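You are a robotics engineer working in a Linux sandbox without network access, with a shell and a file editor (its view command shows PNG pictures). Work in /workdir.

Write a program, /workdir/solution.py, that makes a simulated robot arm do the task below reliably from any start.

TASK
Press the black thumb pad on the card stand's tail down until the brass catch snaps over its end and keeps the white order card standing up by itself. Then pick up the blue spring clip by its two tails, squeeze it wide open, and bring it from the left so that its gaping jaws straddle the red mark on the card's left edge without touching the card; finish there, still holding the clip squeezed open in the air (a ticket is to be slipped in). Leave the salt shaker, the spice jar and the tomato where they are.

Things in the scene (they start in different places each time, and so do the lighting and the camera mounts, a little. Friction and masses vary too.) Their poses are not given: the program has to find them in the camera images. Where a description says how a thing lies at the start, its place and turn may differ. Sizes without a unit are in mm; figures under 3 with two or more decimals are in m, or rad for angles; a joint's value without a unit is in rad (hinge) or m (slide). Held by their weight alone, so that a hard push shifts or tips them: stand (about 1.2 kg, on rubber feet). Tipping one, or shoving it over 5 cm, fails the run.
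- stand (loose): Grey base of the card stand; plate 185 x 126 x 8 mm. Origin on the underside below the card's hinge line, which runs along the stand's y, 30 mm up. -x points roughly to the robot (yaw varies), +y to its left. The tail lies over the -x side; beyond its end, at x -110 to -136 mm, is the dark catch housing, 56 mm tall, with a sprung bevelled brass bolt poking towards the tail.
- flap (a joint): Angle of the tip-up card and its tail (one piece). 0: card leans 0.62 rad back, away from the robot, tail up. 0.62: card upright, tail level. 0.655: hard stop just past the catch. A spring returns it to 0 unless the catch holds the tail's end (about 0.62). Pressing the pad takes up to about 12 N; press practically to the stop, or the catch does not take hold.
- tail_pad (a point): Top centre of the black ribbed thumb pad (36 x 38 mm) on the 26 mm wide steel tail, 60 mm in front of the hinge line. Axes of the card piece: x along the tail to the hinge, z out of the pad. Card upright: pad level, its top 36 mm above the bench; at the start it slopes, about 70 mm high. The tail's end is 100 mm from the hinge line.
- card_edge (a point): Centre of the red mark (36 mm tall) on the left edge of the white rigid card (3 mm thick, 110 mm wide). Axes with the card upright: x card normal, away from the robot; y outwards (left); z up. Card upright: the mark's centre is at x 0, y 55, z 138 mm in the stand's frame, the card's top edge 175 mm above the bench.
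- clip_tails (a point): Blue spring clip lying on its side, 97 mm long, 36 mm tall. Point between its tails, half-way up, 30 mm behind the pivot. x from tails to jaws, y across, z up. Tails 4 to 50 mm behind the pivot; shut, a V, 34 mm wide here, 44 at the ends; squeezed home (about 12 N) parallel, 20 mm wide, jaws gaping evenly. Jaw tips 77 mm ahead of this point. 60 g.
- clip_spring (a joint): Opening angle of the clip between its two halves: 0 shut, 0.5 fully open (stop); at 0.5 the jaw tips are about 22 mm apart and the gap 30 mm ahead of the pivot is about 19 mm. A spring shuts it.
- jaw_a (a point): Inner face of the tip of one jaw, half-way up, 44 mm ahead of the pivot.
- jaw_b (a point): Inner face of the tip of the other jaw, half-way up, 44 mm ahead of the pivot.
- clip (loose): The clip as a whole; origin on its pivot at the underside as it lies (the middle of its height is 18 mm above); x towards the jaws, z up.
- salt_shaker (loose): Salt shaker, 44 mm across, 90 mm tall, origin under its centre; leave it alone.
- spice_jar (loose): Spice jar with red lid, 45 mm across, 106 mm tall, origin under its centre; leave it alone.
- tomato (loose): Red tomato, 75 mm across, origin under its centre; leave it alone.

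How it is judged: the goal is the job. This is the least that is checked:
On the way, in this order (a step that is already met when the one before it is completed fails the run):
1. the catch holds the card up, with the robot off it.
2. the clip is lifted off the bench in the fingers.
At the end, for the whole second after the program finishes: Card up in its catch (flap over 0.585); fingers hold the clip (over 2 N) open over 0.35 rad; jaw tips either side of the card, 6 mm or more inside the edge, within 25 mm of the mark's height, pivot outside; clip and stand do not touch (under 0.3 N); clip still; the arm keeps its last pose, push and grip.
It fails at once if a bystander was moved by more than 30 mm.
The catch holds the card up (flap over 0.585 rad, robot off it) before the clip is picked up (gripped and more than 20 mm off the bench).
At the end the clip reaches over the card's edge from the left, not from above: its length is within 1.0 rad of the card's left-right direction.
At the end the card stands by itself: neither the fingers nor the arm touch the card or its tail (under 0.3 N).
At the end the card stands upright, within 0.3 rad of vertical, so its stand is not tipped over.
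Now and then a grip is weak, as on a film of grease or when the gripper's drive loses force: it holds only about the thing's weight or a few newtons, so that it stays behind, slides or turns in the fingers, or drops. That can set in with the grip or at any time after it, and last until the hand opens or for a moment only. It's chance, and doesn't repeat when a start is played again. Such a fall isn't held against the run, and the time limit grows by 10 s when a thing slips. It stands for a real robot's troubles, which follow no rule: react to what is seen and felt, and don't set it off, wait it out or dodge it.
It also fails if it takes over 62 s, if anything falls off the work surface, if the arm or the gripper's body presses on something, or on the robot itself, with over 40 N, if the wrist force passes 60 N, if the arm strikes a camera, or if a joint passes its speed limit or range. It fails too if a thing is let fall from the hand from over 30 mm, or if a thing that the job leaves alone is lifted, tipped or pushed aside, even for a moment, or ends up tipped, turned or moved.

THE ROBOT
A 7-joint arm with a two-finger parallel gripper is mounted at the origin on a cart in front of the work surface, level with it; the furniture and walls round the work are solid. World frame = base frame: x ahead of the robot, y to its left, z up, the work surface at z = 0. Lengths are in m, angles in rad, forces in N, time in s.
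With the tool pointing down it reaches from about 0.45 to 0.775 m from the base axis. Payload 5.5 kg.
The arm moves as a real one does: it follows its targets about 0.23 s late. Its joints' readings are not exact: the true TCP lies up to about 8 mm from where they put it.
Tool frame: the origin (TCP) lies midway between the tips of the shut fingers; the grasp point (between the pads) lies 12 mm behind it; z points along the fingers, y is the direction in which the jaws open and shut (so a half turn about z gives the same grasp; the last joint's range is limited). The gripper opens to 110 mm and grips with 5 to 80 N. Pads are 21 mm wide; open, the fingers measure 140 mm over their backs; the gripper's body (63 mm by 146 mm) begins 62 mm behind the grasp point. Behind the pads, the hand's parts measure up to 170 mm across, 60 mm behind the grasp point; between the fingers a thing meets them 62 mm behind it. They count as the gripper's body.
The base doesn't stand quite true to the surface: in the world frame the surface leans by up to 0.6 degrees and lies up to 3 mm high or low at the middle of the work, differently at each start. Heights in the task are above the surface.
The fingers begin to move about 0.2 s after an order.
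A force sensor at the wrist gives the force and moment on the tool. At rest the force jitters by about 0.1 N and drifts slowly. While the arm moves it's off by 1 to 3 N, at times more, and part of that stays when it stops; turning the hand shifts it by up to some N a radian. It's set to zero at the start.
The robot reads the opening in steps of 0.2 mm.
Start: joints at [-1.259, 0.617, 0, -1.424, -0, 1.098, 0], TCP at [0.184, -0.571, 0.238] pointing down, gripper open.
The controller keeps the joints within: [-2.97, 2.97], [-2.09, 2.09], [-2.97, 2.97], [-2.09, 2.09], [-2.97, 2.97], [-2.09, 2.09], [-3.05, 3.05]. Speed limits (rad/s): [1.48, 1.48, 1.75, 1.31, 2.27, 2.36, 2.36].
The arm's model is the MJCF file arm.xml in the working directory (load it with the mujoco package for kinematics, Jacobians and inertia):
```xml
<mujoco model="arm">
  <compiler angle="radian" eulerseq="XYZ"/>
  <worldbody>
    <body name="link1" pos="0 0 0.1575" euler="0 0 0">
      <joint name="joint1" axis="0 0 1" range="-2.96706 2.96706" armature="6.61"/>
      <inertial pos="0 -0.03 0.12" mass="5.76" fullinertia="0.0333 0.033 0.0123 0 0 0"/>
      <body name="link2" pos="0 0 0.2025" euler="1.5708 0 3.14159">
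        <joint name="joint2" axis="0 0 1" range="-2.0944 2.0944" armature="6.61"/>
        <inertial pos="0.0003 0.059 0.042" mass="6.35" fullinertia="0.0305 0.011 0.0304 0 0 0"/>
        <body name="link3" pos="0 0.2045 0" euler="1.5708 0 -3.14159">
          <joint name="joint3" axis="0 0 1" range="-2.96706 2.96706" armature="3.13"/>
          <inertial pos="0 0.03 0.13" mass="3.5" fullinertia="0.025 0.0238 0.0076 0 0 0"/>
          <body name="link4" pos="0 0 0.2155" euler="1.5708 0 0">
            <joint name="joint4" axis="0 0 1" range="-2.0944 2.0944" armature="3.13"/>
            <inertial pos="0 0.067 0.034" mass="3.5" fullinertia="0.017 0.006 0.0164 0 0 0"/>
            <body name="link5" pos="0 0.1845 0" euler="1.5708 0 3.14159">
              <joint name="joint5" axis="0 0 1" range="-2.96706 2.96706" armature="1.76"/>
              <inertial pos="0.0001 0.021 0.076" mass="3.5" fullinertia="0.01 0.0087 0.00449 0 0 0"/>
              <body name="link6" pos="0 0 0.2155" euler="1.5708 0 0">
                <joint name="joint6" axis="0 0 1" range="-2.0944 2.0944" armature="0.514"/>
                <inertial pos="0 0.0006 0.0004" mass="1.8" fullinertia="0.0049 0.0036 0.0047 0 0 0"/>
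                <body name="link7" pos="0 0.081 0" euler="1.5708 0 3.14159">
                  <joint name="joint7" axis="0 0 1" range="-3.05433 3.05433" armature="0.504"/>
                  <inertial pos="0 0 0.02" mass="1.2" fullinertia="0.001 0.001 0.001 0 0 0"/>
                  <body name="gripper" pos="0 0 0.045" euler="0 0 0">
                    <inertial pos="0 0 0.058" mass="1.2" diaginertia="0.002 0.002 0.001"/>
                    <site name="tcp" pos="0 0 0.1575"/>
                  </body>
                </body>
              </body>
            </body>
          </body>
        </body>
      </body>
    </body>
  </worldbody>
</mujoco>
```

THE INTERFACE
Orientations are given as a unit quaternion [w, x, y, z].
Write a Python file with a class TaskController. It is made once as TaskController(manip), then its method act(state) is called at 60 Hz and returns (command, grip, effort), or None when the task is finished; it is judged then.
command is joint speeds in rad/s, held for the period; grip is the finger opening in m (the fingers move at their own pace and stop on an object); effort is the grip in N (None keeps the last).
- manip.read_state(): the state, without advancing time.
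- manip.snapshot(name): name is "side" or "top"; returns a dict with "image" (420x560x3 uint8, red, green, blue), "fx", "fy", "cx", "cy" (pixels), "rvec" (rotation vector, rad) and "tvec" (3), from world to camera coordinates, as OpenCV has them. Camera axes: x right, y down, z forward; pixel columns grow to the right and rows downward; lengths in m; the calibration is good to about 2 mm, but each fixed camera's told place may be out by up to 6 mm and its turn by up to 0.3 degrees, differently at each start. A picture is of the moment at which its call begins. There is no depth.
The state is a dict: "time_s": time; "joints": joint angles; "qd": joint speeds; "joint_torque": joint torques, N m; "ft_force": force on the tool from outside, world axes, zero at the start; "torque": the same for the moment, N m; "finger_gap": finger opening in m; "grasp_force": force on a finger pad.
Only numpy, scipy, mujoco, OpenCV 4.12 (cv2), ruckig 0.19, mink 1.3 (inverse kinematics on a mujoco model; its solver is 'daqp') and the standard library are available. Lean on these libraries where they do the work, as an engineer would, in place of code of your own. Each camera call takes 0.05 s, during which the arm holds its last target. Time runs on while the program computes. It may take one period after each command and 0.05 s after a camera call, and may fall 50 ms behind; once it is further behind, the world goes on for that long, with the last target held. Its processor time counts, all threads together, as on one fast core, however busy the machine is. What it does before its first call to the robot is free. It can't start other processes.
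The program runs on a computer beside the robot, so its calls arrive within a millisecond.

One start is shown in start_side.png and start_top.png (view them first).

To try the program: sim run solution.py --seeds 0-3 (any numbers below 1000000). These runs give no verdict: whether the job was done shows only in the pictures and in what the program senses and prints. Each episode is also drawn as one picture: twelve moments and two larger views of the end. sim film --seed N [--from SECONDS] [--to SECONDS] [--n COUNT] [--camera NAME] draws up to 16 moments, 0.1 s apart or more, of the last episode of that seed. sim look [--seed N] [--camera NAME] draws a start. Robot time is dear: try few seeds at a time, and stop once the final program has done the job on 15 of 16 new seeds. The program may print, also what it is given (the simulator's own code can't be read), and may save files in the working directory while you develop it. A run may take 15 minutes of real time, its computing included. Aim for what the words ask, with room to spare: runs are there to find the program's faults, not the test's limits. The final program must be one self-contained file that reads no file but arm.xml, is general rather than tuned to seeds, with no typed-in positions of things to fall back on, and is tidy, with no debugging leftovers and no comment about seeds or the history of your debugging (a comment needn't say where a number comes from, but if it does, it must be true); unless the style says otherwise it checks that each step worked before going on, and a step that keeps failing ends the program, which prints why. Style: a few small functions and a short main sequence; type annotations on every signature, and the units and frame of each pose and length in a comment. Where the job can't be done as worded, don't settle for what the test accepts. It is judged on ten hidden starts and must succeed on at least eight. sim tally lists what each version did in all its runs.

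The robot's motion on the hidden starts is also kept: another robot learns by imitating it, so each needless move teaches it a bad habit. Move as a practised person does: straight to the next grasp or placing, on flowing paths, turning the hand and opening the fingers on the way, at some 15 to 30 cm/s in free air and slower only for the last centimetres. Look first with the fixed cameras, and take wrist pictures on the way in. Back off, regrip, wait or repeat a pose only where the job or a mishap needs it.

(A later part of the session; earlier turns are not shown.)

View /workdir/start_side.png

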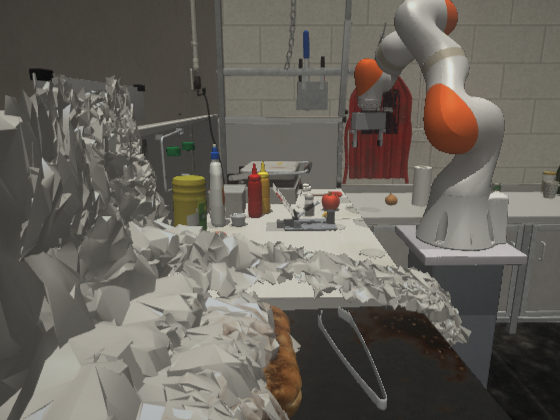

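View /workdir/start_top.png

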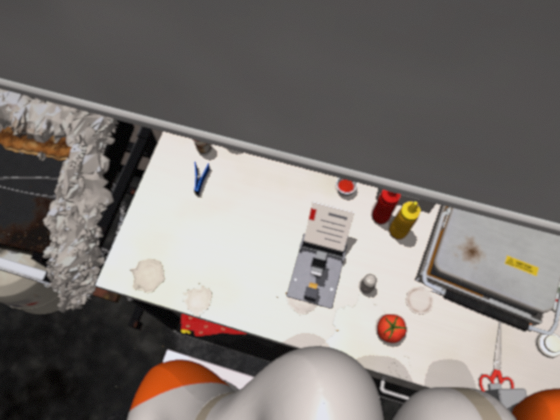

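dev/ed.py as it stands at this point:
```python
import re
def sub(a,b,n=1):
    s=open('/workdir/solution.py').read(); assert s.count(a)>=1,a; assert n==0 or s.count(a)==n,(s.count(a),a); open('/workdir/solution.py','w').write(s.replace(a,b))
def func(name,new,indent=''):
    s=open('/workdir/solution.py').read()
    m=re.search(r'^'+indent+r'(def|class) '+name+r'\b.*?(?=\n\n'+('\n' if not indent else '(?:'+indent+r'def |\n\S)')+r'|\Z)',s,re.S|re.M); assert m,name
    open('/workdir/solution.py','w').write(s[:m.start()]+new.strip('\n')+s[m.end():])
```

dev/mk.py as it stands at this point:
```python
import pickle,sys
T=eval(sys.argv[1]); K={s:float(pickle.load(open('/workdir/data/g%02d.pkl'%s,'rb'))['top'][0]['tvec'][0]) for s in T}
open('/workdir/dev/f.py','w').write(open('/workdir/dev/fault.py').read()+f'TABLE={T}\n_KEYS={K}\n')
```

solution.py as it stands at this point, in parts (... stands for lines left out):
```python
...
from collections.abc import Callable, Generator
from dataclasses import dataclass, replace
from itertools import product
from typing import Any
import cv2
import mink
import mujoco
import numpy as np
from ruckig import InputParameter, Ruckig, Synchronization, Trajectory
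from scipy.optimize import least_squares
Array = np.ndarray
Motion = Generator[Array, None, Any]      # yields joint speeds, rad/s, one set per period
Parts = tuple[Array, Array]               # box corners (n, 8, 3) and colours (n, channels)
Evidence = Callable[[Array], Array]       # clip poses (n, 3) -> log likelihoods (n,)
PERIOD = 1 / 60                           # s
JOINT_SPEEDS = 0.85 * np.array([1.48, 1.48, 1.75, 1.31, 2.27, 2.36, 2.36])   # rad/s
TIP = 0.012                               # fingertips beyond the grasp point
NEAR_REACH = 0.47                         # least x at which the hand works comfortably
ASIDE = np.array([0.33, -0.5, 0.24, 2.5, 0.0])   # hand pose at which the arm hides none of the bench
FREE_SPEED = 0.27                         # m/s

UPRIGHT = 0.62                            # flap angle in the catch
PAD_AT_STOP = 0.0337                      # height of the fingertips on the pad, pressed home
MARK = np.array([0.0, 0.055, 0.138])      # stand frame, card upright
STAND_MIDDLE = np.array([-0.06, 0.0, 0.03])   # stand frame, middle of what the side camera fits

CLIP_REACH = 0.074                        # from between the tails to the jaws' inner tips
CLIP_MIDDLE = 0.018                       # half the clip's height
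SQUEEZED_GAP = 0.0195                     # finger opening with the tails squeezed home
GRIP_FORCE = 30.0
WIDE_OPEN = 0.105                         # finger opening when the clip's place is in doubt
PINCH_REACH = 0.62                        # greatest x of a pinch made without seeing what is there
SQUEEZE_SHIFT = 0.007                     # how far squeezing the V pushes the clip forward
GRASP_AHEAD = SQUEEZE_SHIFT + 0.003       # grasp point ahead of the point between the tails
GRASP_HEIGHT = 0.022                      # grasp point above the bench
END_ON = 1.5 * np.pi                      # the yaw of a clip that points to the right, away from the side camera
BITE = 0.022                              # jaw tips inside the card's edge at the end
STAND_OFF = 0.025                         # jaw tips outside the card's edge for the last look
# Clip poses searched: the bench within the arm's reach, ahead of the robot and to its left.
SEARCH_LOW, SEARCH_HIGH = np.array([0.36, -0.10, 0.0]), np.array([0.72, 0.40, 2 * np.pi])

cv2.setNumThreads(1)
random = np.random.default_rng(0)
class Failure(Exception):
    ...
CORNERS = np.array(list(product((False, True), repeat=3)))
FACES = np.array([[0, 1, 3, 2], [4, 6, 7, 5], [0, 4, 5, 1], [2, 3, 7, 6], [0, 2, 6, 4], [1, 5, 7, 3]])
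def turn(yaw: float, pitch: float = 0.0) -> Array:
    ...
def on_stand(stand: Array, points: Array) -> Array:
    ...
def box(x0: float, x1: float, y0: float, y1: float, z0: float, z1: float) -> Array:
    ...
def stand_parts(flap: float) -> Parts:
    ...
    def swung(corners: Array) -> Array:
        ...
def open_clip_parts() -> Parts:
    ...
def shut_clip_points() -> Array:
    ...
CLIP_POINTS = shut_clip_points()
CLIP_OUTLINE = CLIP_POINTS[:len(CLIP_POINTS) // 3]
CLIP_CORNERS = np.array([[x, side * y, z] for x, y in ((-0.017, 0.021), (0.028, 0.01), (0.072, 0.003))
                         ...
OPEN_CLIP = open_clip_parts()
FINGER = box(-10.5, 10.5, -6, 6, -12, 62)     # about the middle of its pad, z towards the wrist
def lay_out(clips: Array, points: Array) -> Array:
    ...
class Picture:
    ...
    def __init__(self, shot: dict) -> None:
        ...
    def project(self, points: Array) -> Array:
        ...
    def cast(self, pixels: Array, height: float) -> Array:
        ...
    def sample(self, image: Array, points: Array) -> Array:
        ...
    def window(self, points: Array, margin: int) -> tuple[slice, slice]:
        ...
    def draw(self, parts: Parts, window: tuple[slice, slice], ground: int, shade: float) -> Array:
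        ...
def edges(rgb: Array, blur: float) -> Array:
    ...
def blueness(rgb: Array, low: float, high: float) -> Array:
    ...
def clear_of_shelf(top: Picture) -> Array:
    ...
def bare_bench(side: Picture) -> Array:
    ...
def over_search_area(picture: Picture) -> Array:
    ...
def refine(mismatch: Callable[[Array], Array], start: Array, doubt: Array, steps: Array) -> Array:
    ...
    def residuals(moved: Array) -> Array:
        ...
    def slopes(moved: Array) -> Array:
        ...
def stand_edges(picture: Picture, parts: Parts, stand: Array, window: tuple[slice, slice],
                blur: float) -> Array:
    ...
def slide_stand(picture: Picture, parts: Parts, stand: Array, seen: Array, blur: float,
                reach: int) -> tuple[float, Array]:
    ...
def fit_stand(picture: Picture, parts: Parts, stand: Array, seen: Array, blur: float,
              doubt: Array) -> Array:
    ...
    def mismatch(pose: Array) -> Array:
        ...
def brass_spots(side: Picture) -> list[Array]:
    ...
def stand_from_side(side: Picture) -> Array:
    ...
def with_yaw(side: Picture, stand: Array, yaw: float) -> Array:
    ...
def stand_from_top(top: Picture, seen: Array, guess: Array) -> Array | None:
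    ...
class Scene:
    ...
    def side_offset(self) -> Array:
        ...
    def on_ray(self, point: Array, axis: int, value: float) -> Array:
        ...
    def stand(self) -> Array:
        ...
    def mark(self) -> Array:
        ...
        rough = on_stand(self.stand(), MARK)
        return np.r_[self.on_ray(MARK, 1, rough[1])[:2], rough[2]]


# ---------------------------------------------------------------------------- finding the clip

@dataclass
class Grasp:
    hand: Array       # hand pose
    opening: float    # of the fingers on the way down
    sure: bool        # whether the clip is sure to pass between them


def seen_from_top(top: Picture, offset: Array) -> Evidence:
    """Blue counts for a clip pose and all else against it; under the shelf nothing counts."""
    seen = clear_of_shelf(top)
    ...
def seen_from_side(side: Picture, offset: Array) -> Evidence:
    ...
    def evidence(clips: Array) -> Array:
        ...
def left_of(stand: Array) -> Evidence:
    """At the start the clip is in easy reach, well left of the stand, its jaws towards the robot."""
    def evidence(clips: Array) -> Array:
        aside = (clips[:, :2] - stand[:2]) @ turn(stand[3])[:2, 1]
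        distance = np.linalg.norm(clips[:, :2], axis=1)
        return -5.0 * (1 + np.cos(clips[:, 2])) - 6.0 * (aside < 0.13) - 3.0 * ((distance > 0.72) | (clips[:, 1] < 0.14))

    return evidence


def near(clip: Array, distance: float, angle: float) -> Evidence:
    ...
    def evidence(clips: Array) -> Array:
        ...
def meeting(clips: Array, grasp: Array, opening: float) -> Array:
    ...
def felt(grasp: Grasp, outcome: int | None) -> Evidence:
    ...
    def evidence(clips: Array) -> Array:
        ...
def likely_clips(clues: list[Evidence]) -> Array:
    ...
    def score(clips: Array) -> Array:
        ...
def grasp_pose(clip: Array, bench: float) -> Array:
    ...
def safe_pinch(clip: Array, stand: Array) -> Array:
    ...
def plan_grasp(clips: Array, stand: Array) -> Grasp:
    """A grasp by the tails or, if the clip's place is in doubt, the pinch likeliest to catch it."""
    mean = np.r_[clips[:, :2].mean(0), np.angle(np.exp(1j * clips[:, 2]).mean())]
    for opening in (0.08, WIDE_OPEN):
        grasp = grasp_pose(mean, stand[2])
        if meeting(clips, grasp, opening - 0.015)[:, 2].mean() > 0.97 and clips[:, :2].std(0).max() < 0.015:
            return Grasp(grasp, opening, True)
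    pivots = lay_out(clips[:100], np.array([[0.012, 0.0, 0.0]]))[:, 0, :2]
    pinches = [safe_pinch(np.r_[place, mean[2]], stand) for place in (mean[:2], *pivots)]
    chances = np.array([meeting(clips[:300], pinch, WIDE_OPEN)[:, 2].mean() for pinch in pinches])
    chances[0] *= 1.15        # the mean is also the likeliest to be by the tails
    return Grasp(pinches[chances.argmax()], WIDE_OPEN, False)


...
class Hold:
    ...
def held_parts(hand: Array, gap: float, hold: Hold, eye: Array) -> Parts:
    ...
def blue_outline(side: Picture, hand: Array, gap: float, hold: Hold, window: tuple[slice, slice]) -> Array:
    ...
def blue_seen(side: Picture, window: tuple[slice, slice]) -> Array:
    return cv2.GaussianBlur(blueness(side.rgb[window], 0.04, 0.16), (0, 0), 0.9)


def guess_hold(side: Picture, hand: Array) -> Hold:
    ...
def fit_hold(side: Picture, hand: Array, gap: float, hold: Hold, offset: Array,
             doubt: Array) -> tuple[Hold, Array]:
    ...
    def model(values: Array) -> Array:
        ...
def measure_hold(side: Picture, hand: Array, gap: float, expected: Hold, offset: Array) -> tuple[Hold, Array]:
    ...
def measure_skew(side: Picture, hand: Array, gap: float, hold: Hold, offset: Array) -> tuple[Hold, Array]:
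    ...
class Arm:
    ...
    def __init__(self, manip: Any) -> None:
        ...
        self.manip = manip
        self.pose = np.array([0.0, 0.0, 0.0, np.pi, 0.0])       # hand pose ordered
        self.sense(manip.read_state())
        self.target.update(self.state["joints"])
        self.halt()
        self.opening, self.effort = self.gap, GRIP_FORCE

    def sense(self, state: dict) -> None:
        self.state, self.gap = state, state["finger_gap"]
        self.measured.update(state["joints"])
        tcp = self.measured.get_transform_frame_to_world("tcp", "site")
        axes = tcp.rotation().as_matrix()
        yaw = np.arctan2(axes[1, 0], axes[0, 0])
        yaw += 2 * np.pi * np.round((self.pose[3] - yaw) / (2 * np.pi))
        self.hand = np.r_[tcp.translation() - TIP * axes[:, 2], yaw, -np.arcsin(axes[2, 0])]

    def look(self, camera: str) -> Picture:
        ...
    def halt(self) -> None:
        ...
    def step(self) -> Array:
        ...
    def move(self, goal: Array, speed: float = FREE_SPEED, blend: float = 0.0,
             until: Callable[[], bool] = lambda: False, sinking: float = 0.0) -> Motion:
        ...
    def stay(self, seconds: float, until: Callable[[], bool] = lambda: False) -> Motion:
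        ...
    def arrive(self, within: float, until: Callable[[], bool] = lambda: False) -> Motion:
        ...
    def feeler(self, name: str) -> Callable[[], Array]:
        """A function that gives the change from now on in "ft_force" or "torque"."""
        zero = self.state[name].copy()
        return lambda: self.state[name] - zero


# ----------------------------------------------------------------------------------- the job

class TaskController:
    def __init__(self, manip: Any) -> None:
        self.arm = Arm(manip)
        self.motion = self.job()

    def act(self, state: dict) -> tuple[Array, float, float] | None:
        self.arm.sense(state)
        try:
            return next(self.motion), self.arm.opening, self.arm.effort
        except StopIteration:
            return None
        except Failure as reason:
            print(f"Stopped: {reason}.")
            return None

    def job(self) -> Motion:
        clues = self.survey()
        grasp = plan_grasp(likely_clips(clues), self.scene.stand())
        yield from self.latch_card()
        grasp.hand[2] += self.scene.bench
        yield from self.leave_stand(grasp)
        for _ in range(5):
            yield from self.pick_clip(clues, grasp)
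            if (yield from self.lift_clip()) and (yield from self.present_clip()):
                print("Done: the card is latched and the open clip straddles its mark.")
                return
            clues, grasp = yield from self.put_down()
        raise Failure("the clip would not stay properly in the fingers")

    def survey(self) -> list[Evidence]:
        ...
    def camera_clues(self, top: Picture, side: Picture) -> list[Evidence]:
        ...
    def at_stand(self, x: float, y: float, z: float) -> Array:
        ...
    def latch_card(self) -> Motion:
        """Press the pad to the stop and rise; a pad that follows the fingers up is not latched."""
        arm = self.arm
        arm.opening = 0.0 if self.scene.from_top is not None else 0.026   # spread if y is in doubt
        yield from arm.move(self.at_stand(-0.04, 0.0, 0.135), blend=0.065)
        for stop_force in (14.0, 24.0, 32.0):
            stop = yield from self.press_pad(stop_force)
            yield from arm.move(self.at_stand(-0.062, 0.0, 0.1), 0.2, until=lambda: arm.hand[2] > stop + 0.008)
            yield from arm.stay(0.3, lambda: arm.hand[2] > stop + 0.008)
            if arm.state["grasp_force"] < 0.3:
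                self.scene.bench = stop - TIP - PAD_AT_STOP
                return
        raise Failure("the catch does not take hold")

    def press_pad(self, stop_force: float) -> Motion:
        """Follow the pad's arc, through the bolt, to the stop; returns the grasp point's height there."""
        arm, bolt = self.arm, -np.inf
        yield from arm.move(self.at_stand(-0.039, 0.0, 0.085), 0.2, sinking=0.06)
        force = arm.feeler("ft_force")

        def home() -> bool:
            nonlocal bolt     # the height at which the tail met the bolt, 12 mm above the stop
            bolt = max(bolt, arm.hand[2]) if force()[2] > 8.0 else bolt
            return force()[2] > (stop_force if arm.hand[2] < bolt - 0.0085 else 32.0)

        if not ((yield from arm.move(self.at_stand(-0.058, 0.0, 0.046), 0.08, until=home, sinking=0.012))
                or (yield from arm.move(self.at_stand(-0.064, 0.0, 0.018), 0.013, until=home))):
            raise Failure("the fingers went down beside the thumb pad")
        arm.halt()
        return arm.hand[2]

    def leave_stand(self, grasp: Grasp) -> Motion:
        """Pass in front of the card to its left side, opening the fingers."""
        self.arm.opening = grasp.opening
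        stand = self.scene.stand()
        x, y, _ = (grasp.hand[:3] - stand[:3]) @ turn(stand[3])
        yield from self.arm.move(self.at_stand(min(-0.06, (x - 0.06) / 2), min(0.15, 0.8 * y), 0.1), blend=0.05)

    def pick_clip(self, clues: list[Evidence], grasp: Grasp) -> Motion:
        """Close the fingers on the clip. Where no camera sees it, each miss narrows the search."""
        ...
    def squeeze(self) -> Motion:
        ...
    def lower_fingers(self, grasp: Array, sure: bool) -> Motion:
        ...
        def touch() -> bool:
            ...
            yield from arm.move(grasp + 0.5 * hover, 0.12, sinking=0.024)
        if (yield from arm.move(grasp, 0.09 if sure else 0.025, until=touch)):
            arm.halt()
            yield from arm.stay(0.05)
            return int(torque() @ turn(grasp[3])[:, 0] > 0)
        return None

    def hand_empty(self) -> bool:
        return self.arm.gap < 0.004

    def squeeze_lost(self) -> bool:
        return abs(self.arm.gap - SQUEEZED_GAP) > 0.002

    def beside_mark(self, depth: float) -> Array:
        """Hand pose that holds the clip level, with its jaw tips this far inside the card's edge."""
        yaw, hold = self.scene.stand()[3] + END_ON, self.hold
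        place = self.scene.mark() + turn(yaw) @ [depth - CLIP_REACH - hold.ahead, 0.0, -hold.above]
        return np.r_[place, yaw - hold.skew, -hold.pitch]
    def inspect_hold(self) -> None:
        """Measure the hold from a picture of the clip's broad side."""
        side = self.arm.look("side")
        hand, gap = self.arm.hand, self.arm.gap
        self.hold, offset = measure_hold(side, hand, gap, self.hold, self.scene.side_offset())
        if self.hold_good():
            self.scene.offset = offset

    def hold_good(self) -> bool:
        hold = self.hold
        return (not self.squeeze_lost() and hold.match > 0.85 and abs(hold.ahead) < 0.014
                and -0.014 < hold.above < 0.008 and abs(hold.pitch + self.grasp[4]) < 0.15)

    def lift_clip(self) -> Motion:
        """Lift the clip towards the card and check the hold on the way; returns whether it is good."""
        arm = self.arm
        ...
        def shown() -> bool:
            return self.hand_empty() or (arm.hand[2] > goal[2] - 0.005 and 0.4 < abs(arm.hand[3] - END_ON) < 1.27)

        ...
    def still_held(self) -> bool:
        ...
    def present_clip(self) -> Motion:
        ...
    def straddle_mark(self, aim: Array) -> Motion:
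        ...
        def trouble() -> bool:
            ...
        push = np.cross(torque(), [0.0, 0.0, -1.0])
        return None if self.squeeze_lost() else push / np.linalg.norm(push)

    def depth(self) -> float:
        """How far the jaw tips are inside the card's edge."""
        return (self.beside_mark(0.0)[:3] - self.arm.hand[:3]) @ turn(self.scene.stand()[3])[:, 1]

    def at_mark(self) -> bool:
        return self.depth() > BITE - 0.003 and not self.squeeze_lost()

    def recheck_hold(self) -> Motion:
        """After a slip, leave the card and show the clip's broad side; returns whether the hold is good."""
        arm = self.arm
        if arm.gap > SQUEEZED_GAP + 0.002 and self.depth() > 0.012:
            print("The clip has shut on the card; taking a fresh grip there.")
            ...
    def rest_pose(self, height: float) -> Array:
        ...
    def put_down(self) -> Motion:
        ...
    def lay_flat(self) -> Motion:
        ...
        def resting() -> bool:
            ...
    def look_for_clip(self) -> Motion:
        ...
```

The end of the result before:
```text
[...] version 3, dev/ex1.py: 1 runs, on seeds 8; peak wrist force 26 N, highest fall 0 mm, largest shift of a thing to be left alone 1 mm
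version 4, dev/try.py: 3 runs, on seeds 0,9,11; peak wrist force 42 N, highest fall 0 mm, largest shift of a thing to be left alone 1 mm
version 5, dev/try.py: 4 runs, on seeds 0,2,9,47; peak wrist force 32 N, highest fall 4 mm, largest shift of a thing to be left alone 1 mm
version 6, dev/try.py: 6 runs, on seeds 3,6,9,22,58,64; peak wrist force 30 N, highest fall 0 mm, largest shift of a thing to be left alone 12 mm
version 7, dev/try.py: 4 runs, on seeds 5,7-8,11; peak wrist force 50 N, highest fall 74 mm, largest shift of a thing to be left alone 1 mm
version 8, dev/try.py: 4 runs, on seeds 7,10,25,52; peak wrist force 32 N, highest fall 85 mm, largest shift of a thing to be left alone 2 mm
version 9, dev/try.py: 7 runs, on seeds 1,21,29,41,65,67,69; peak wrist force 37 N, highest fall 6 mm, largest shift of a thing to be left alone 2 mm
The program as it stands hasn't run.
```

```bash
cd /workdir && cat -n solution.py | sed -n 900,1100p; cat dev/hook.py; cat dev/fault.py; ls runs data; sim --help
```

```text
   900	    def recheck_hold(self) -> Motion:
   901	        """After a slip, leave the card and show the clip's broad side; returns whether the hold is good."""
   902	        arm = self.arm
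   903	        if arm.gap > SQUEEZED_GAP + 0.002 and self.depth() > 0.012:
   904	            print("The clip has shut on the card; taking a fresh grip there.")
   905	            arm.opening = 0.06
   906	            yield from arm.stay(0.8, lambda: arm.gap > 0.055)
   907	            yield from self.squeeze()
   908	        if self.depth() > -0.015 and not self.hand_empty():
   909	            yield from arm.move(self.beside_mark(-STAND_OFF), 0.12, blend=0.008, until=self.hand_empty)
   910	        yield from arm.move(self.rest_pose(arm.pose[2]), until=lambda: self.hand_empty() or arm.hand[3] < np.pi + 0.6)
   911	        if not self.hand_empty():
   912	            self.inspect_hold()
   913	        return self.hold_good()
   914	
   915	    def rest_pose(self, height: float) -> Array:
   916	        """Hand pose over the near bench to the left of the stand, where the top camera sees most."""
   917	        return np.array([NEAR_REACH, np.clip(self.scene.stand()[1] + 0.22, 0.2, 0.3), height, np.pi, 0.0])
   918	
   919	    def put_down(self) -> Motion:
   920	        """Let go of a badly held clip on the bench; returns the clues to its place and the next grasp."""
   921	        arm, bench = self.arm, self.scene.bench
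   922	        print("The clip is not properly held; gripping it again.")
   923	        gap, firm = arm.gap, arm.state["grasp_force"] > 0.5 * GRIP_FORCE
   924	        if arm.pose[2] > bench + 0.04 and not self.hand_empty():
   925	            yield from self.lay_flat()
   926	        lost, hold, arm.opening = self.hand_empty(), self.hold, 0.08
   927	        yield from arm.stay(0.8, lambda: lost or arm.gap > 0.07)
   928	        if firm and hold.match < 0.8 and 0.026 < gap < 0.04:
   929	            raise Failure("the clip has fallen on its flat face, where its tails cannot be squeezed")
   930	        if lost or hold.match < 0.8:
   931	            return (yield from self.look_for_clip())
   932	        ahead, yaw = hold.ahead - SQUEEZE_SHIFT, arm.hand[3]
   933	        tails = arm.hand[:2] + ahead * turn(yaw)[:2, 0]
   934	        if firm and gap < SQUEEZED_GAP - 0.001 and hold.ahead > -0.027:     # those were the jaws
   935	            tails, yaw = tails + 0.063 * turn(yaw)[:2, 0], yaw + np.pi
   936	        return [], Grasp(grasp_pose(np.r_[tails, yaw], bench), 0.08, True)
   937	
   938	    def lay_flat(self) -> Motion:
   939	        """Lower the clip onto the bench, which turns a drooping clip level in the eased fingers."""
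   940	        arm, bench = self.arm, self.scene.bench
   941	        if self.hold.match < 0.9 or self.hold.pitch + self.grasp[4] > 0.2:     # it may still be turning
   942	            if (yield from arm.move(self.rest_pose(bench + 0.15), until=self.hand_empty)):
   943	                return
   944	            self.inspect_hold()
   945	        hold = self.hold
   946	        lean = np.clip(-hold.pitch, -0.6, 0.0)
   947	        corners = (OPEN_CLIP[0] + [hold.ahead, 0.0, hold.above]) @ turn(0.0, lean + hold.pitch).T
   948	        drop = -corners[..., 2].min()
   949	        if (yield from arm.move(self.rest_pose(bench + drop + 0.012) + [0, 0, 0, 0, lean],
   950	                                until=self.hand_empty, sinking=0.04)):
   951	            return
   952	        arm.effort, force = 13.0, arm.feeler("ft_force")
   953	        level = self.rest_pose(bench + max(CLIP_MIDDLE - hold.above - 0.001, 0.018))
   954	        level[0] += max(drop - 0.03, 0.0)         # backing away lets the jaws stay where they land
   955	
   956	        def resting() -> bool:
   957	            return force()[2] > 15.0
   958	
   959	        if (yield from arm.move(level, 0.05, until=resting)) or (yield from arm.arrive(0.002, resting)):
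   960	            arm.halt()
   961	
   962	    def look_for_clip(self) -> Motion:
   963	        """Swing the arm out of the cameras' way; returns the clues to the lost clip and the next grasp."""
   964	        arm = self.arm
   965	        print("Looking for the clip again.")
   966	        last = arm.hand[[0, 1, 3]]
   967	        arm.opening = 0.08
   968	        yield from arm.move(np.r_[arm.pose[:2], ASIDE[2], arm.pose[3:]], blend=0.025)
   969	        yield from arm.move(ASIDE, 0.3)
   970	        clues = [near(last, 0.06, 0.7), *self.camera_clues(arm.look("top"), arm.look("side"))]
   971	        grasp = plan_grasp(likely_clips(clues), self.scene.stand())
   972	        yield from arm.move(np.r_[grasp.hand[:2], ASIDE[2], grasp.hand[3:]], 0.3, blend=0.03)
   973	        return clues, grasp

# ---- dev logging
import pickle as _pk, time as _tm
_LOG=dict(log=[],pics=[],ev=[])
np.set_printoptions(precision=4,suppress=True,linewidth=170)
_look=Arm.look
def _l(self,camera):
    self.sense(self.manip.read_state()); shot=self.manip.snapshot(camera)
    _LOG['pics'].append((camera,self.state['time_s'],self.hand.copy(),self.gap,shot)); return Picture(shot)
Arm.look=_l
def _wrap(name):
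    f=getattr(TaskController,name)
    def g(self,*a):
        r=f(self,*a); h=getattr(self,'hold',None)
        print('%.2f'%self.arm.state['time_s'],name,r if isinstance(r,bool) else '',*( ['gap %.1f a %.1f h %.1f p %.3f s %.3f m %.2f'%(self.arm.gap*1e3,h.ahead*1e3,h.above*1e3,h.pitch,h.skew,h.match),'off',None if self.scene.offset is None else self.scene.offset*1e3,'stand',self.scene.stand()] if h else [self.scene.from_side,self.scene.from_top]))
        return r
    setattr(TaskController,name,g)
for _n in('survey','inspect_hold','still_held'): _wrap(_n)
_fh=fit_hold
def fit_hold(*a):
    r=_fh(*a); _LOG['ev'].append((len(_LOG['pics'])-1,r))
    if a[-1][0]<.001: print('    fit s %.3f p %.3f m %.2f'%(r[0].skew,r[0].pitch,r[0].match),r[1]*1e3)
    return r
_pg=plan_grasp
def plan_grasp(c,s):
    r=_pg(c,s); print('  plan',r.hand,r.opening,r.sure,c.std(0)); return r
_act=TaskController.act
def _a(self,state):
    r=_act(self,state); a=self.arm
    if 'FAULT' in globals() and r is not None: r=FAULT(self,state,r)
    _LOG['log'].append((state,a.pose.copy(),a.hand.copy(),a.opening,None if r is None else r[0]))
    if r is None or len(_LOG['log'])%600==0:
        _LOG['scene']=(self.scene.from_side,self.scene.from_top,self.scene.bench,self.scene.offset)
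        if r is None: _l(a,'top'); _l(a,'side'); print('bench %.4f'%self.scene.bench)
        _pk.dump(_LOG,open('/workdir/runs/r_%.5f.pkl'%_LOG['pics'][0][4]['tvec'][0],'wb'))
    return r
TaskController.act=_a

import glob as _g
_F=dict(started=None,done=False,plan=None)
def FAULT(self,state,r):
    if _F['plan'] is None:
        key=_LOG['pics'][0][4]['tvec'][0]
        _F['plan']=next(v for s,v in TABLE.items() if abs(_KEYS[s]-key)<1e-6)
    kind,delay=_F['plan']; t=state['time_s']
    if _F['started'] is None and state['grasp_force']>25 and 0.01<state['finger_gap']<.024 and hasattr(self,'grasp'): _F['started']=t
    if _F['started'] is None or _F['done'] or kind=='droop': return r
    if delay=='in':
        if not hasattr(self,'hold') or self.scene.offset is None or self.depth()<.017: return r
        delay=t-_F['started']; _F['plan']=(kind,delay)
    u=t-_F['started']-delay
    if u<0: return r
    if not _F.get('said'): _F['said']=1; print('%.2f FAULT'%t,kind)
    if kind=='drop':
        if u>.2: _F['done']=True
        return r[0],.05,r[2]
    if r[1]>.05 or (kind=='blip' and u>.3): _F['done']=True; return r
    return r[0],r[1],5.0
_pc=TaskController.pick_clip
def _p(self,clues,grasp):
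    droop=_F['plan'][0]=='droop' and not _F['done']
    if droop: grasp.hand[4]=-_F['plan'][1]; grasp.hand[2]+=.002; print('FAULT droop')
    yield from _pc(self,clues,grasp)
    if droop: self.grasp[4]=0; _F['done']=True
TaskController.pick_clip=_p
data:
ex1.pkl
g00.pkl
g01.pkl
g02.pkl
g03.pkl
g04.pkl
g05.pkl
g06.pkl
g07.pkl
g08.pkl
g09.pkl
g10.pkl
g11.pkl
g13.pkl
g20.pkl
g21.pkl
g22.pkl
g23.pkl
g25.pkl
g28.pkl
g29.pkl
g34.pkl
g37.pkl
g41.pkl
g44.pkl
g47.pkl
g50.pkl
g52.pkl
g56.pkl
g58.pkl
g64.pkl
g65.pkl
g66.pkl
g67.pkl
g68.pkl
g69.pkl
g70.pkl

runs:
r_-0.19324.pkl
r_-0.20040.pkl
r_-0.20636.pkl
r_-0.21298.pkl
r_-0.22754.pkl
r_-0.23118.pkl
r_-0.24082.pkl
usage: sim [-h] {run,look,film,tally} ...

positional arguments:
  {run,look,film,tally}

options:
  -h, --help            show this help message and exit
```

```bash
cd /workdir && export OMP_NUM_THREADS=1 OPENBLAS_NUM_THREADS=1; cat > dev/pr.py <<'E'
import sys,pickle,glob; sys.path.insert(0,'/workdir')
from solution import *; sys.modules['program']=sys.modules['solution']
np.set_printoptions(precision=1,suppress=True,linewidth=190)
for f in sorted(glob.glob('/workdir/runs/r_*')):
    L=pickle.load(open(f,'rb')); lg=L['log']; fs,ft,b,off=L['scene']
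    side=Picture(L['pics'][1][4]); st=Scene(side.eye,fs,ft,b,off).stand()
    t=np.array([l[0]['time_s'] for l in lg]); F=np.array([l[0]['ft_force'] for l in lg])@turn(st[3]); H=(np.array([l[2][:3] for l in lg])-st[:3])@turn(st[3])-[0,0,TIP]
    k=np.argmax(F[:,2]*(t<8)); print(f[-11:-4],'bench %.1f'%(b*1e3),'top' if ft is not None else 'notop','peak',F[k])
    i0=np.argmax(H[:,2]<.085); F=F-F[i0]
    idx=[i for i in range(i0,k+2,6)]
    print('  z ',H[idx,2]*1e3); print('  x ',H[idx,0]*1e3); print('  Fz',F[idx,2]); print('  Fx',F[idx,0])
E
python dev/pr.py
```

```text
0.19324 bench -0.0 top peak [ 0.3  3.4 27.6]
  z  [84.8 77.4 70.2 63.  56.1 50.9 47.8 45.9 44.4 43.1 41.8 40.4 39.  37.6 36.3 35.1 33.9 33.1]
  x  [-42.6 -44.1 -46.9 -50.5 -54.1 -56.8 -58.3 -58.9 -59.2 -59.5 -59.8 -60.1 -60.6 -61.1 -61.5 -61.7 -61.8 -61.8]
  Fz [ 0.   4.   3.9  4.5  2.3  2.6  2.7  9.1 10.9 12.2  9.9  6.2  5.2  3.6  4.1  5.4  9.9 27.9]
  Fx [ 0.  -0.4 -0.8 -1.5  2.1  3.   2.7  4.6  5.3  5.3  6.1  5.8  4.1  2.3  2.1  2.6  3.1 -1.6]
0.20040 bench -0.4 top peak [ 1.1 -0.  32.8]
  z  [83.9 76.5 69.3 62.  55.3 50.5 47.7 45.9 44.4 43.1 41.8 40.4 39.  37.7 36.4 35.1 33.9 33. ]
  x  [-41.7 -43.8 -46.9 -50.6 -54.1 -56.6 -57.9 -58.4 -58.7 -59.  -59.3 -59.6 -60.  -60.5 -61.  -61.2 -61.3 -61.3]
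  Fz [ 0.   3.2  3.8  4.3  1.7  1.8  2.4 12.1 14.8 17.7 12.7  5.8  4.7  3.7  2.2  5.1  9.7 32.4]
  Fx [ 0.  -1.  -1.7 -1.9  2.9  3.1  2.9  4.5  5.1  5.3  6.1  7.4  5.7  3.5  1.3  3.2  4.2  0.4]
0.20636 bench 2.1 top peak [-1.3 -0.3 29.9]
  z  [84.  76.5 69.3 62.  55.  49.5 46.3 44.3 42.7 41.2 39.7 38.3 37.  35.7 34.5 33.4]
  x  [-43.6 -44.9 -47.6 -51.1 -54.6 -57.6 -59.  -59.5 -59.8 -60.4 -61.1 -61.5 -62.  -62.3 -62.5 -62.5]
  Fz [ 0.   3.5  4.2  4.4  1.8  2.1  9.2 11.5 13.2  6.9  5.3  4.2  2.8  5.   5.5 22.5]
  Fx [ 0.  -0.4 -1.  -1.3  3.2  3.2  7.   9.8 11.1  7.7  6.4  4.6  2.7  2.7  3.9  1.4]
0.21298 bench 3.3 top peak [-2.4  5.8 31.4]
  z  [84.1 76.5 69.3 62.  54.9 49.  45.5 43.4 41.7 40.1 38.6 37.2 35.9 34.7 33.5 33.1]
  x  [-44.6 -45.4 -47.9 -51.3 -54.8 -58.  -59.4 -60.  -60.4 -61.3 -61.9 -62.4 -62.8 -62.9 -63.  -63. ]
  Fz [ 0.   3.8  3.8  4.6  2.4  2.7 12.9 15.9 10.1  5.5  5.4  3.4  5.1  5.3 19.9 30.5]
  Fx [ 0.  -1.  -1.6 -3.2  1.6  2.4  8.7 11.7  9.4  6.   4.5  2.   2.4  3.1  2.6 -0.7]
0.22754 bench 3.5 top peak [-1.2  1.8 34.9]
  z  [85.  77.5 70.2 63.  55.8 49.6 45.7 43.4 41.7 40.1 38.6 37.3 35.9 34.7 33.5 33. ]
  x  [-40.8 -41.5 -43.9 -47.3 -51.1 -54.2 -56.1 -56.7 -57.1 -57.9 -58.5 -59.  -59.5 -59.6 -59.7 -59.7]
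  Fz [ 0.   0.2  4.1  4.5  4.5  2.8 10.6 14.3 11.9  6.4  5.5  3.7  4.3  6.  21.  34.2]
  Fx [ 0.  -0.2 -1.  -1.9  0.4  2.8  6.6  9.5 11.   7.2  4.9  2.7  2.7  3.5  2.1 -1.6]
0.23118 bench -0.9 notop peak [ 0.2  1.3 30.2]
  z  [84.3 77.  69.8 62.6 55.8 51.1 48.2 46.3 44.9 43.6 42.4 41.1 39.7 38.4 37.  35.7 34.5 33.4]
  x  [-36.  -38.  -41.1 -44.8 -48.5 -50.8 -52.2 -52.9 -53.2 -53.4 -53.7 -53.9 -54.2 -54.5 -55.  -55.4 -55.6 -55.6]
  Fz [ 0.   0.1  3.5  4.7  2.5  2.3  2.5  2.7 10.4 12.6 14.9 11.6  6.3  5.9  4.2  5.7  6.2 22.5]
  Fx [ 0.  -0.4 -1.  -2.4  0.9  2.9  2.9  3.5  3.4  3.2  3.3  4.   5.3  5.   2.3  2.   3.1  0.9]
0.24082 bench -1.1 notop peak [-1.7  2.1 38.9]
  z  [84.4 77.1 69.9 62.7 56.  51.2 48.4 46.7 45.3 44.8 46.  50.7 60.7 74.3 86.8 94.1 95.4 92.7 88.1 82.2 75.6 68.6 61.5 55.1 50.7 48.1 46.5 45.  43.8 42.4 40.9 39.6 38.2 36.9 35.7 34.5 33.6]
  x  [-48.7 -51.1 -54.4 -57.9 -61.2 -63.6 -64.7 -65.1 -65.4 -65.5 -65.5 -65.8 -66.5 -67.4 -67.  -63.9 -57.7 -52.2 -49.3 -49.2 -51.2 -54.4 -58.1 -61.4 -63.8 -64.8 -65.2 -65.5 -65.7 -66.  -66.5
 -67.  -67.5 -67.9 -68.  -68.1 -68.1]
  Fz [ 0.  11.3  7.7  5.6  1.9  1.8  9.1 12.  14.   9.6  2.2  0.6  0.3  0.7 -0.7  1.1  0.7  0.7 -0.1  0.2  2.8  3.5  3.2  1.3  1.7  9.6 12.  14.2 16.1  8.2  4.8  4.2  3.2  4.2  4.5 11.  29.6]
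  Fx [  0.  -12.2  -9.1  -7.2   0.7   1.7   4.2   5.    5.5   4.1   2.9   2.2   1.6   1.8   2.1  -1.9  -1.    0.2  -0.    0.5  -0.4  -1.8  -1.3   2.9   3.1   4.8   5.6   5.9   6.1   7.1   5.3
   4.4   2.6   2.5   3.1   4.1   0.7]
```

```bash
cd /workdir && cp solution.py dev/sol_v9.py && cat > dev/re4.py <<'E'
import sys; sys.path.insert(0,'/workdir/dev')
from ed import *
sub("BITE = 0.022 ","BITE = 0.025 ")
sub("self.arm.gap < 0.004","self.arm.gap < 0.006")
func('press_pad','''
    def press_pad(self, stop_force: float) -> Motion:
        """Follow the pad's arc, through the bolt, to the stop; returns the grasp point's height there."""
        arm, bolt = self.arm, -np.inf
        yield from arm.move(self.at_stand(-0.039, 0.0, 0.085), 0.2, sinking=0.06)
        force = arm.feeler("ft_force")

        def blocked() -> bool:
            return force()[2] > PRESS_LIMIT

        def home() -> bool:
            nonlocal bolt     # the height at which the tail met the bolt, 12 mm above the stop
            bolt = max(bolt, arm.hand[2]) if force()[2] > 8.0 else bolt
            return blocked() or (force()[2] > stop_force and arm.hand[2] < bolt - 0.0085)

        if not ((yield from arm.move(self.at_stand(-0.058, 0.0, 0.046), 0.08, until=blocked, sinking=0.012))
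                or (yield from arm.move(self.at_stand(-0.064, 0.0, 0.018), 0.013, until=home))):
            raise Failure("the fingers went down beside the thumb pad")
        arm.halt()
        return arm.hand[2]
''','    ')
sub("for stop_force in (14.0, 24.0, 32.0):","for stop_force in (14.0, 24.0, PRESS_LIMIT):")
sub("MARK = np.array([0.0, 0.055","PRESS_LIMIT = 32.0                        # force on the pad at which a press ends in any case\nMARK = np.array([0.0, 0.055")
sub("GRIP_FORCE = 30.0\n","GRIP_FORCE = 30.0                         # N\nOPEN = 0.08                               # finger opening on the way to a clip in plain view\n")
sub("for opening in (0.08, WIDE_OPEN):","for opening in (OPEN, WIDE_OPEN):")
sub("self.hand_empty(), self.hold, 0.08","self.hand_empty(), self.hold, OPEN")
sub("bench), 0.08, True)","bench), OPEN, True)")
sub("arm.opening = 0.08\n","arm.opening = OPEN\n")
sub("""        distance = np.linalg.norm(clips[:, :2], axis=1)
        return -5.0 * (1 + np.cos(clips[:, 2])) - 6.0 * (aside < 0.13) - 3.0 * ((distance > 0.72) | (clips[:, 1] < 0.14))
""","""        unlikely = (np.linalg.norm(clips[:, :2], axis=1) > 0.72) | (clips[:, 1] < 0.14)
        return -5.0 * (1 + np.cos(clips[:, 2])) - 6.0 * (aside < 0.13) - 3.0 * unlikely
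""")
sub('"""At the start the clip is in easy reach, well left of the stand, its jaws towards the robot."""',
    '"""A weak hint: the clip tends to start in reach, well left of the stand, jaws towards the robot."""')
sub("""class TaskController:
    def __init__""","""class TaskController:
    \"\"\"Runs `job`, a generator that gives one set of joint speeds per period.\"\"\"
    scene: Scene      # set by the survey
    grasp: Array      # hand pose at which the clip was last gripped
    hold: Hold        # set as the clip is lifted

    def __init__""")
sub("""    def job(self) -> Motion:
""","""    def job(self) -> Motion:
        \"\"\"The main sequence.\"\"\"
""")
sub("""class Grasp:
""","""class Grasp:
    \"\"\"Where and how to lower the fingers round the clip.\"\"\"
""")
sub("""-> Array:
    return cv2.GaussianBlur(blueness(side.rgb[window]""","""-> Array:
    \"\"\"The blue, 0 to 1, in the window.\"\"\"
    return cv2.GaussianBlur(blueness(side.rgb[window]""")
sub("""    def sense(self, state: dict) -> None:
""","""    def sense(self, state: dict) -> None:
        \"\"\"Take in a state; `hand` is the hand pose that its joint readings give.\"\"\"
""")
sub("""    def hand_empty(self) -> bool:
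""","""    def hand_empty(self) -> bool:
        \"\"\"Whether the fingers have closed on nothing, or on one tail only.\"\"\"
""")
sub("""    def squeeze_lost(self) -> bool:
""","""    def squeeze_lost(self) -> bool:
        \"\"\"Whether the finger gap is other than that of the tails squeezed home.\"\"\"
""")
sub("""    def hold_good(self) -> bool:
""","""    def hold_good(self) -> bool:
        \"\"\"Whether the clip is squeezed home and sits in the fingers about as it was gripped.\"\"\"
""")
sub("""    def at_mark(self) -> bool:
""","""    def at_mark(self) -> bool:
        \"\"\"Whether the open jaws have gone all the way round the mark.\"\"\"
""")
sub("""END_ON = 1.5 * np.pi                      # the yaw of a clip that points to the right, away from the side camera""",
    """END_ON = 1.5 * np.pi                      # yaw of a clip pointing right, away from the side camera""")
sub("""        yield from arm.move(self.rest_pose(arm.pose[2]), until=lambda: self.hand_empty() or arm.hand[3] < np.pi + 0.6)
""","""        yield from arm.move(self.rest_pose(arm.pose[2]),
                            until=lambda: self.hand_empty() or arm.hand[3] < np.pi + 0.6)
""")
E
python dev/re4.py && awk 'length>112{print FILENAME": "FNR": "length}' solution.py; python -m pyflakes solution.py 2>&1 | head; python - <<'E'
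import ast,re
s=open('/workdir/solution.py').read(); t=ast.parse(s)
for n in ast.walk(t):
    if isinstance(n,ast.FunctionDef):
        if n.returns is None or any(a.annotation is None and a.arg!='self' for a in n.args.args): print('unannot',n.name)
        if len(re.findall(r'\b'+n.name+r'\b',s))<2: print('unused',n.name)
for n in t.body:
    if isinstance(n,ast.Assign):
        for x in ast.walk(n.targets[0]):
            if isinstance(x,ast.Name) and len(re.findall(r'\b'+x.id+r'\b',s))<2: print('unused',x.id)
E
```

```text
solution.py: 854: 114
unused act
```

```bash
cd /workdir && sed -n 854p solution.py && python - <<'E'
import sys; sys.path.insert(0,'/workdir/dev')
from ed import *
sub("""            return self.hand_empty() or (arm.hand[2] > goal[2] - 0.005 and 0.4 < abs(arm.hand[3] - END_ON) < 1.27)
""","""            broadside = 0.4 < abs(arm.hand[3] - END_ON) < 1.27
            return self.hand_empty() or (broadside and arm.hand[2] > goal[2] - 0.005)
""")
E
export OMP_NUM_THREADS=1 OPENBLAS_NUM_THREADS=1; time sim run solution.py --seeds 100-103
```

```text
            return self.hand_empty() or (arm.hand[2] > goal[2] - 0.005 and 0.4 < abs(arm.hand[3] - END_ON) < 1.27)
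seed 100: ran (18.08 s, 0.35 s of it while the program computed)
  peaks (forces smoothed over 0.04 s; joint_speed as a share of its limit): {'wrist_N': 30.46, 'joint_speed': 0.68}
  printed:
    The clip is not properly held; gripping it again.
    Done: the card is latched and the open clip straddles its mark.
seed 101: ran (14.47 s, 0.7 s of it while the program computed)
  peaks (forces smoothed over 0.04 s; joint_speed as a share of its limit): {'wrist_N': 27.7, 'joint_speed': 0.84}
  printed:
    Done: the card is latched and the open clip straddles its mark.
seed 102: ran (14.97 s, 0.67 s of it while the program computed)
  peaks (forces smoothed over 0.04 s; joint_speed as a share of its limit): {'wrist_N': 31.42, 'joint_speed': 0.85}
  printed:
    Done: the card is latched and the open clip straddles its mark.
seed 103: ran (13.92 s, 0.62 s of it while the program computed)
  peaks (forces smoothed over 0.04 s; joint_speed as a share of its limit): {'wrist_N': 29.15, 'joint_speed': 0.81}
  printed:
    Done: the card is latched and the open clip straddles its mark.
seed 100 drawn, picture: /workdir/pics/film_69_100.png
seed 101 drawn, picture: /workdir/pics/film_69_101.png
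seed 102 drawn, picture: /workdir/pics/film_69_102.png
seed 103 drawn, picture: /workdir/pics/film_69_103.png
4 run

real	0m42.591s
user	0m0.028s
sys	0m0.008s
```

View /workdir/pics/film_69_100.png

```bash
cd /workdir && sim tally | tail -3; sim film --seed 100 --from 7.5 --to 15 --n 16 --camera side
```

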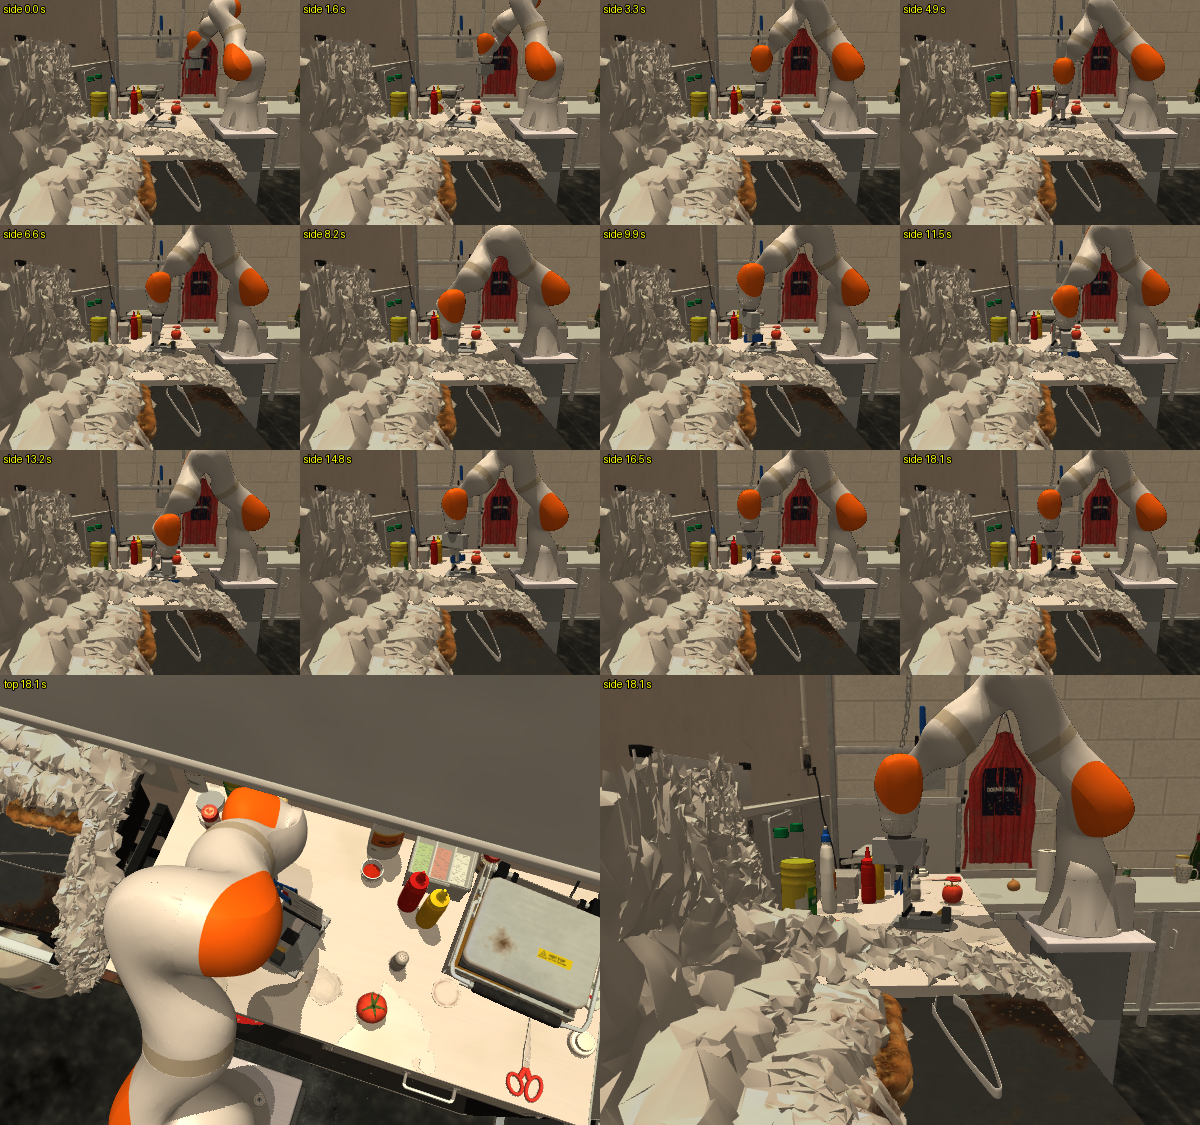

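```text
version 8, dev/try.py: 4 runs, on seeds 7,10,25,52; peak wrist force 32 N, highest fall 85 mm, largest shift of a thing to be left alone 2 mm
version 9, dev/try.py: 7 runs, on seeds 1,21,29,41,65,67,69; peak wrist force 37 N, highest fall 6 mm, largest shift of a thing to be left alone 2 mm
version 10, solution.py as it stands: 4 runs, on seeds 100-103; peak wrist force 31 N, highest fall 0 mm, largest shift of a thing to be left alone 1 mm
picture: /workdir/pics/part_1_100.png
```

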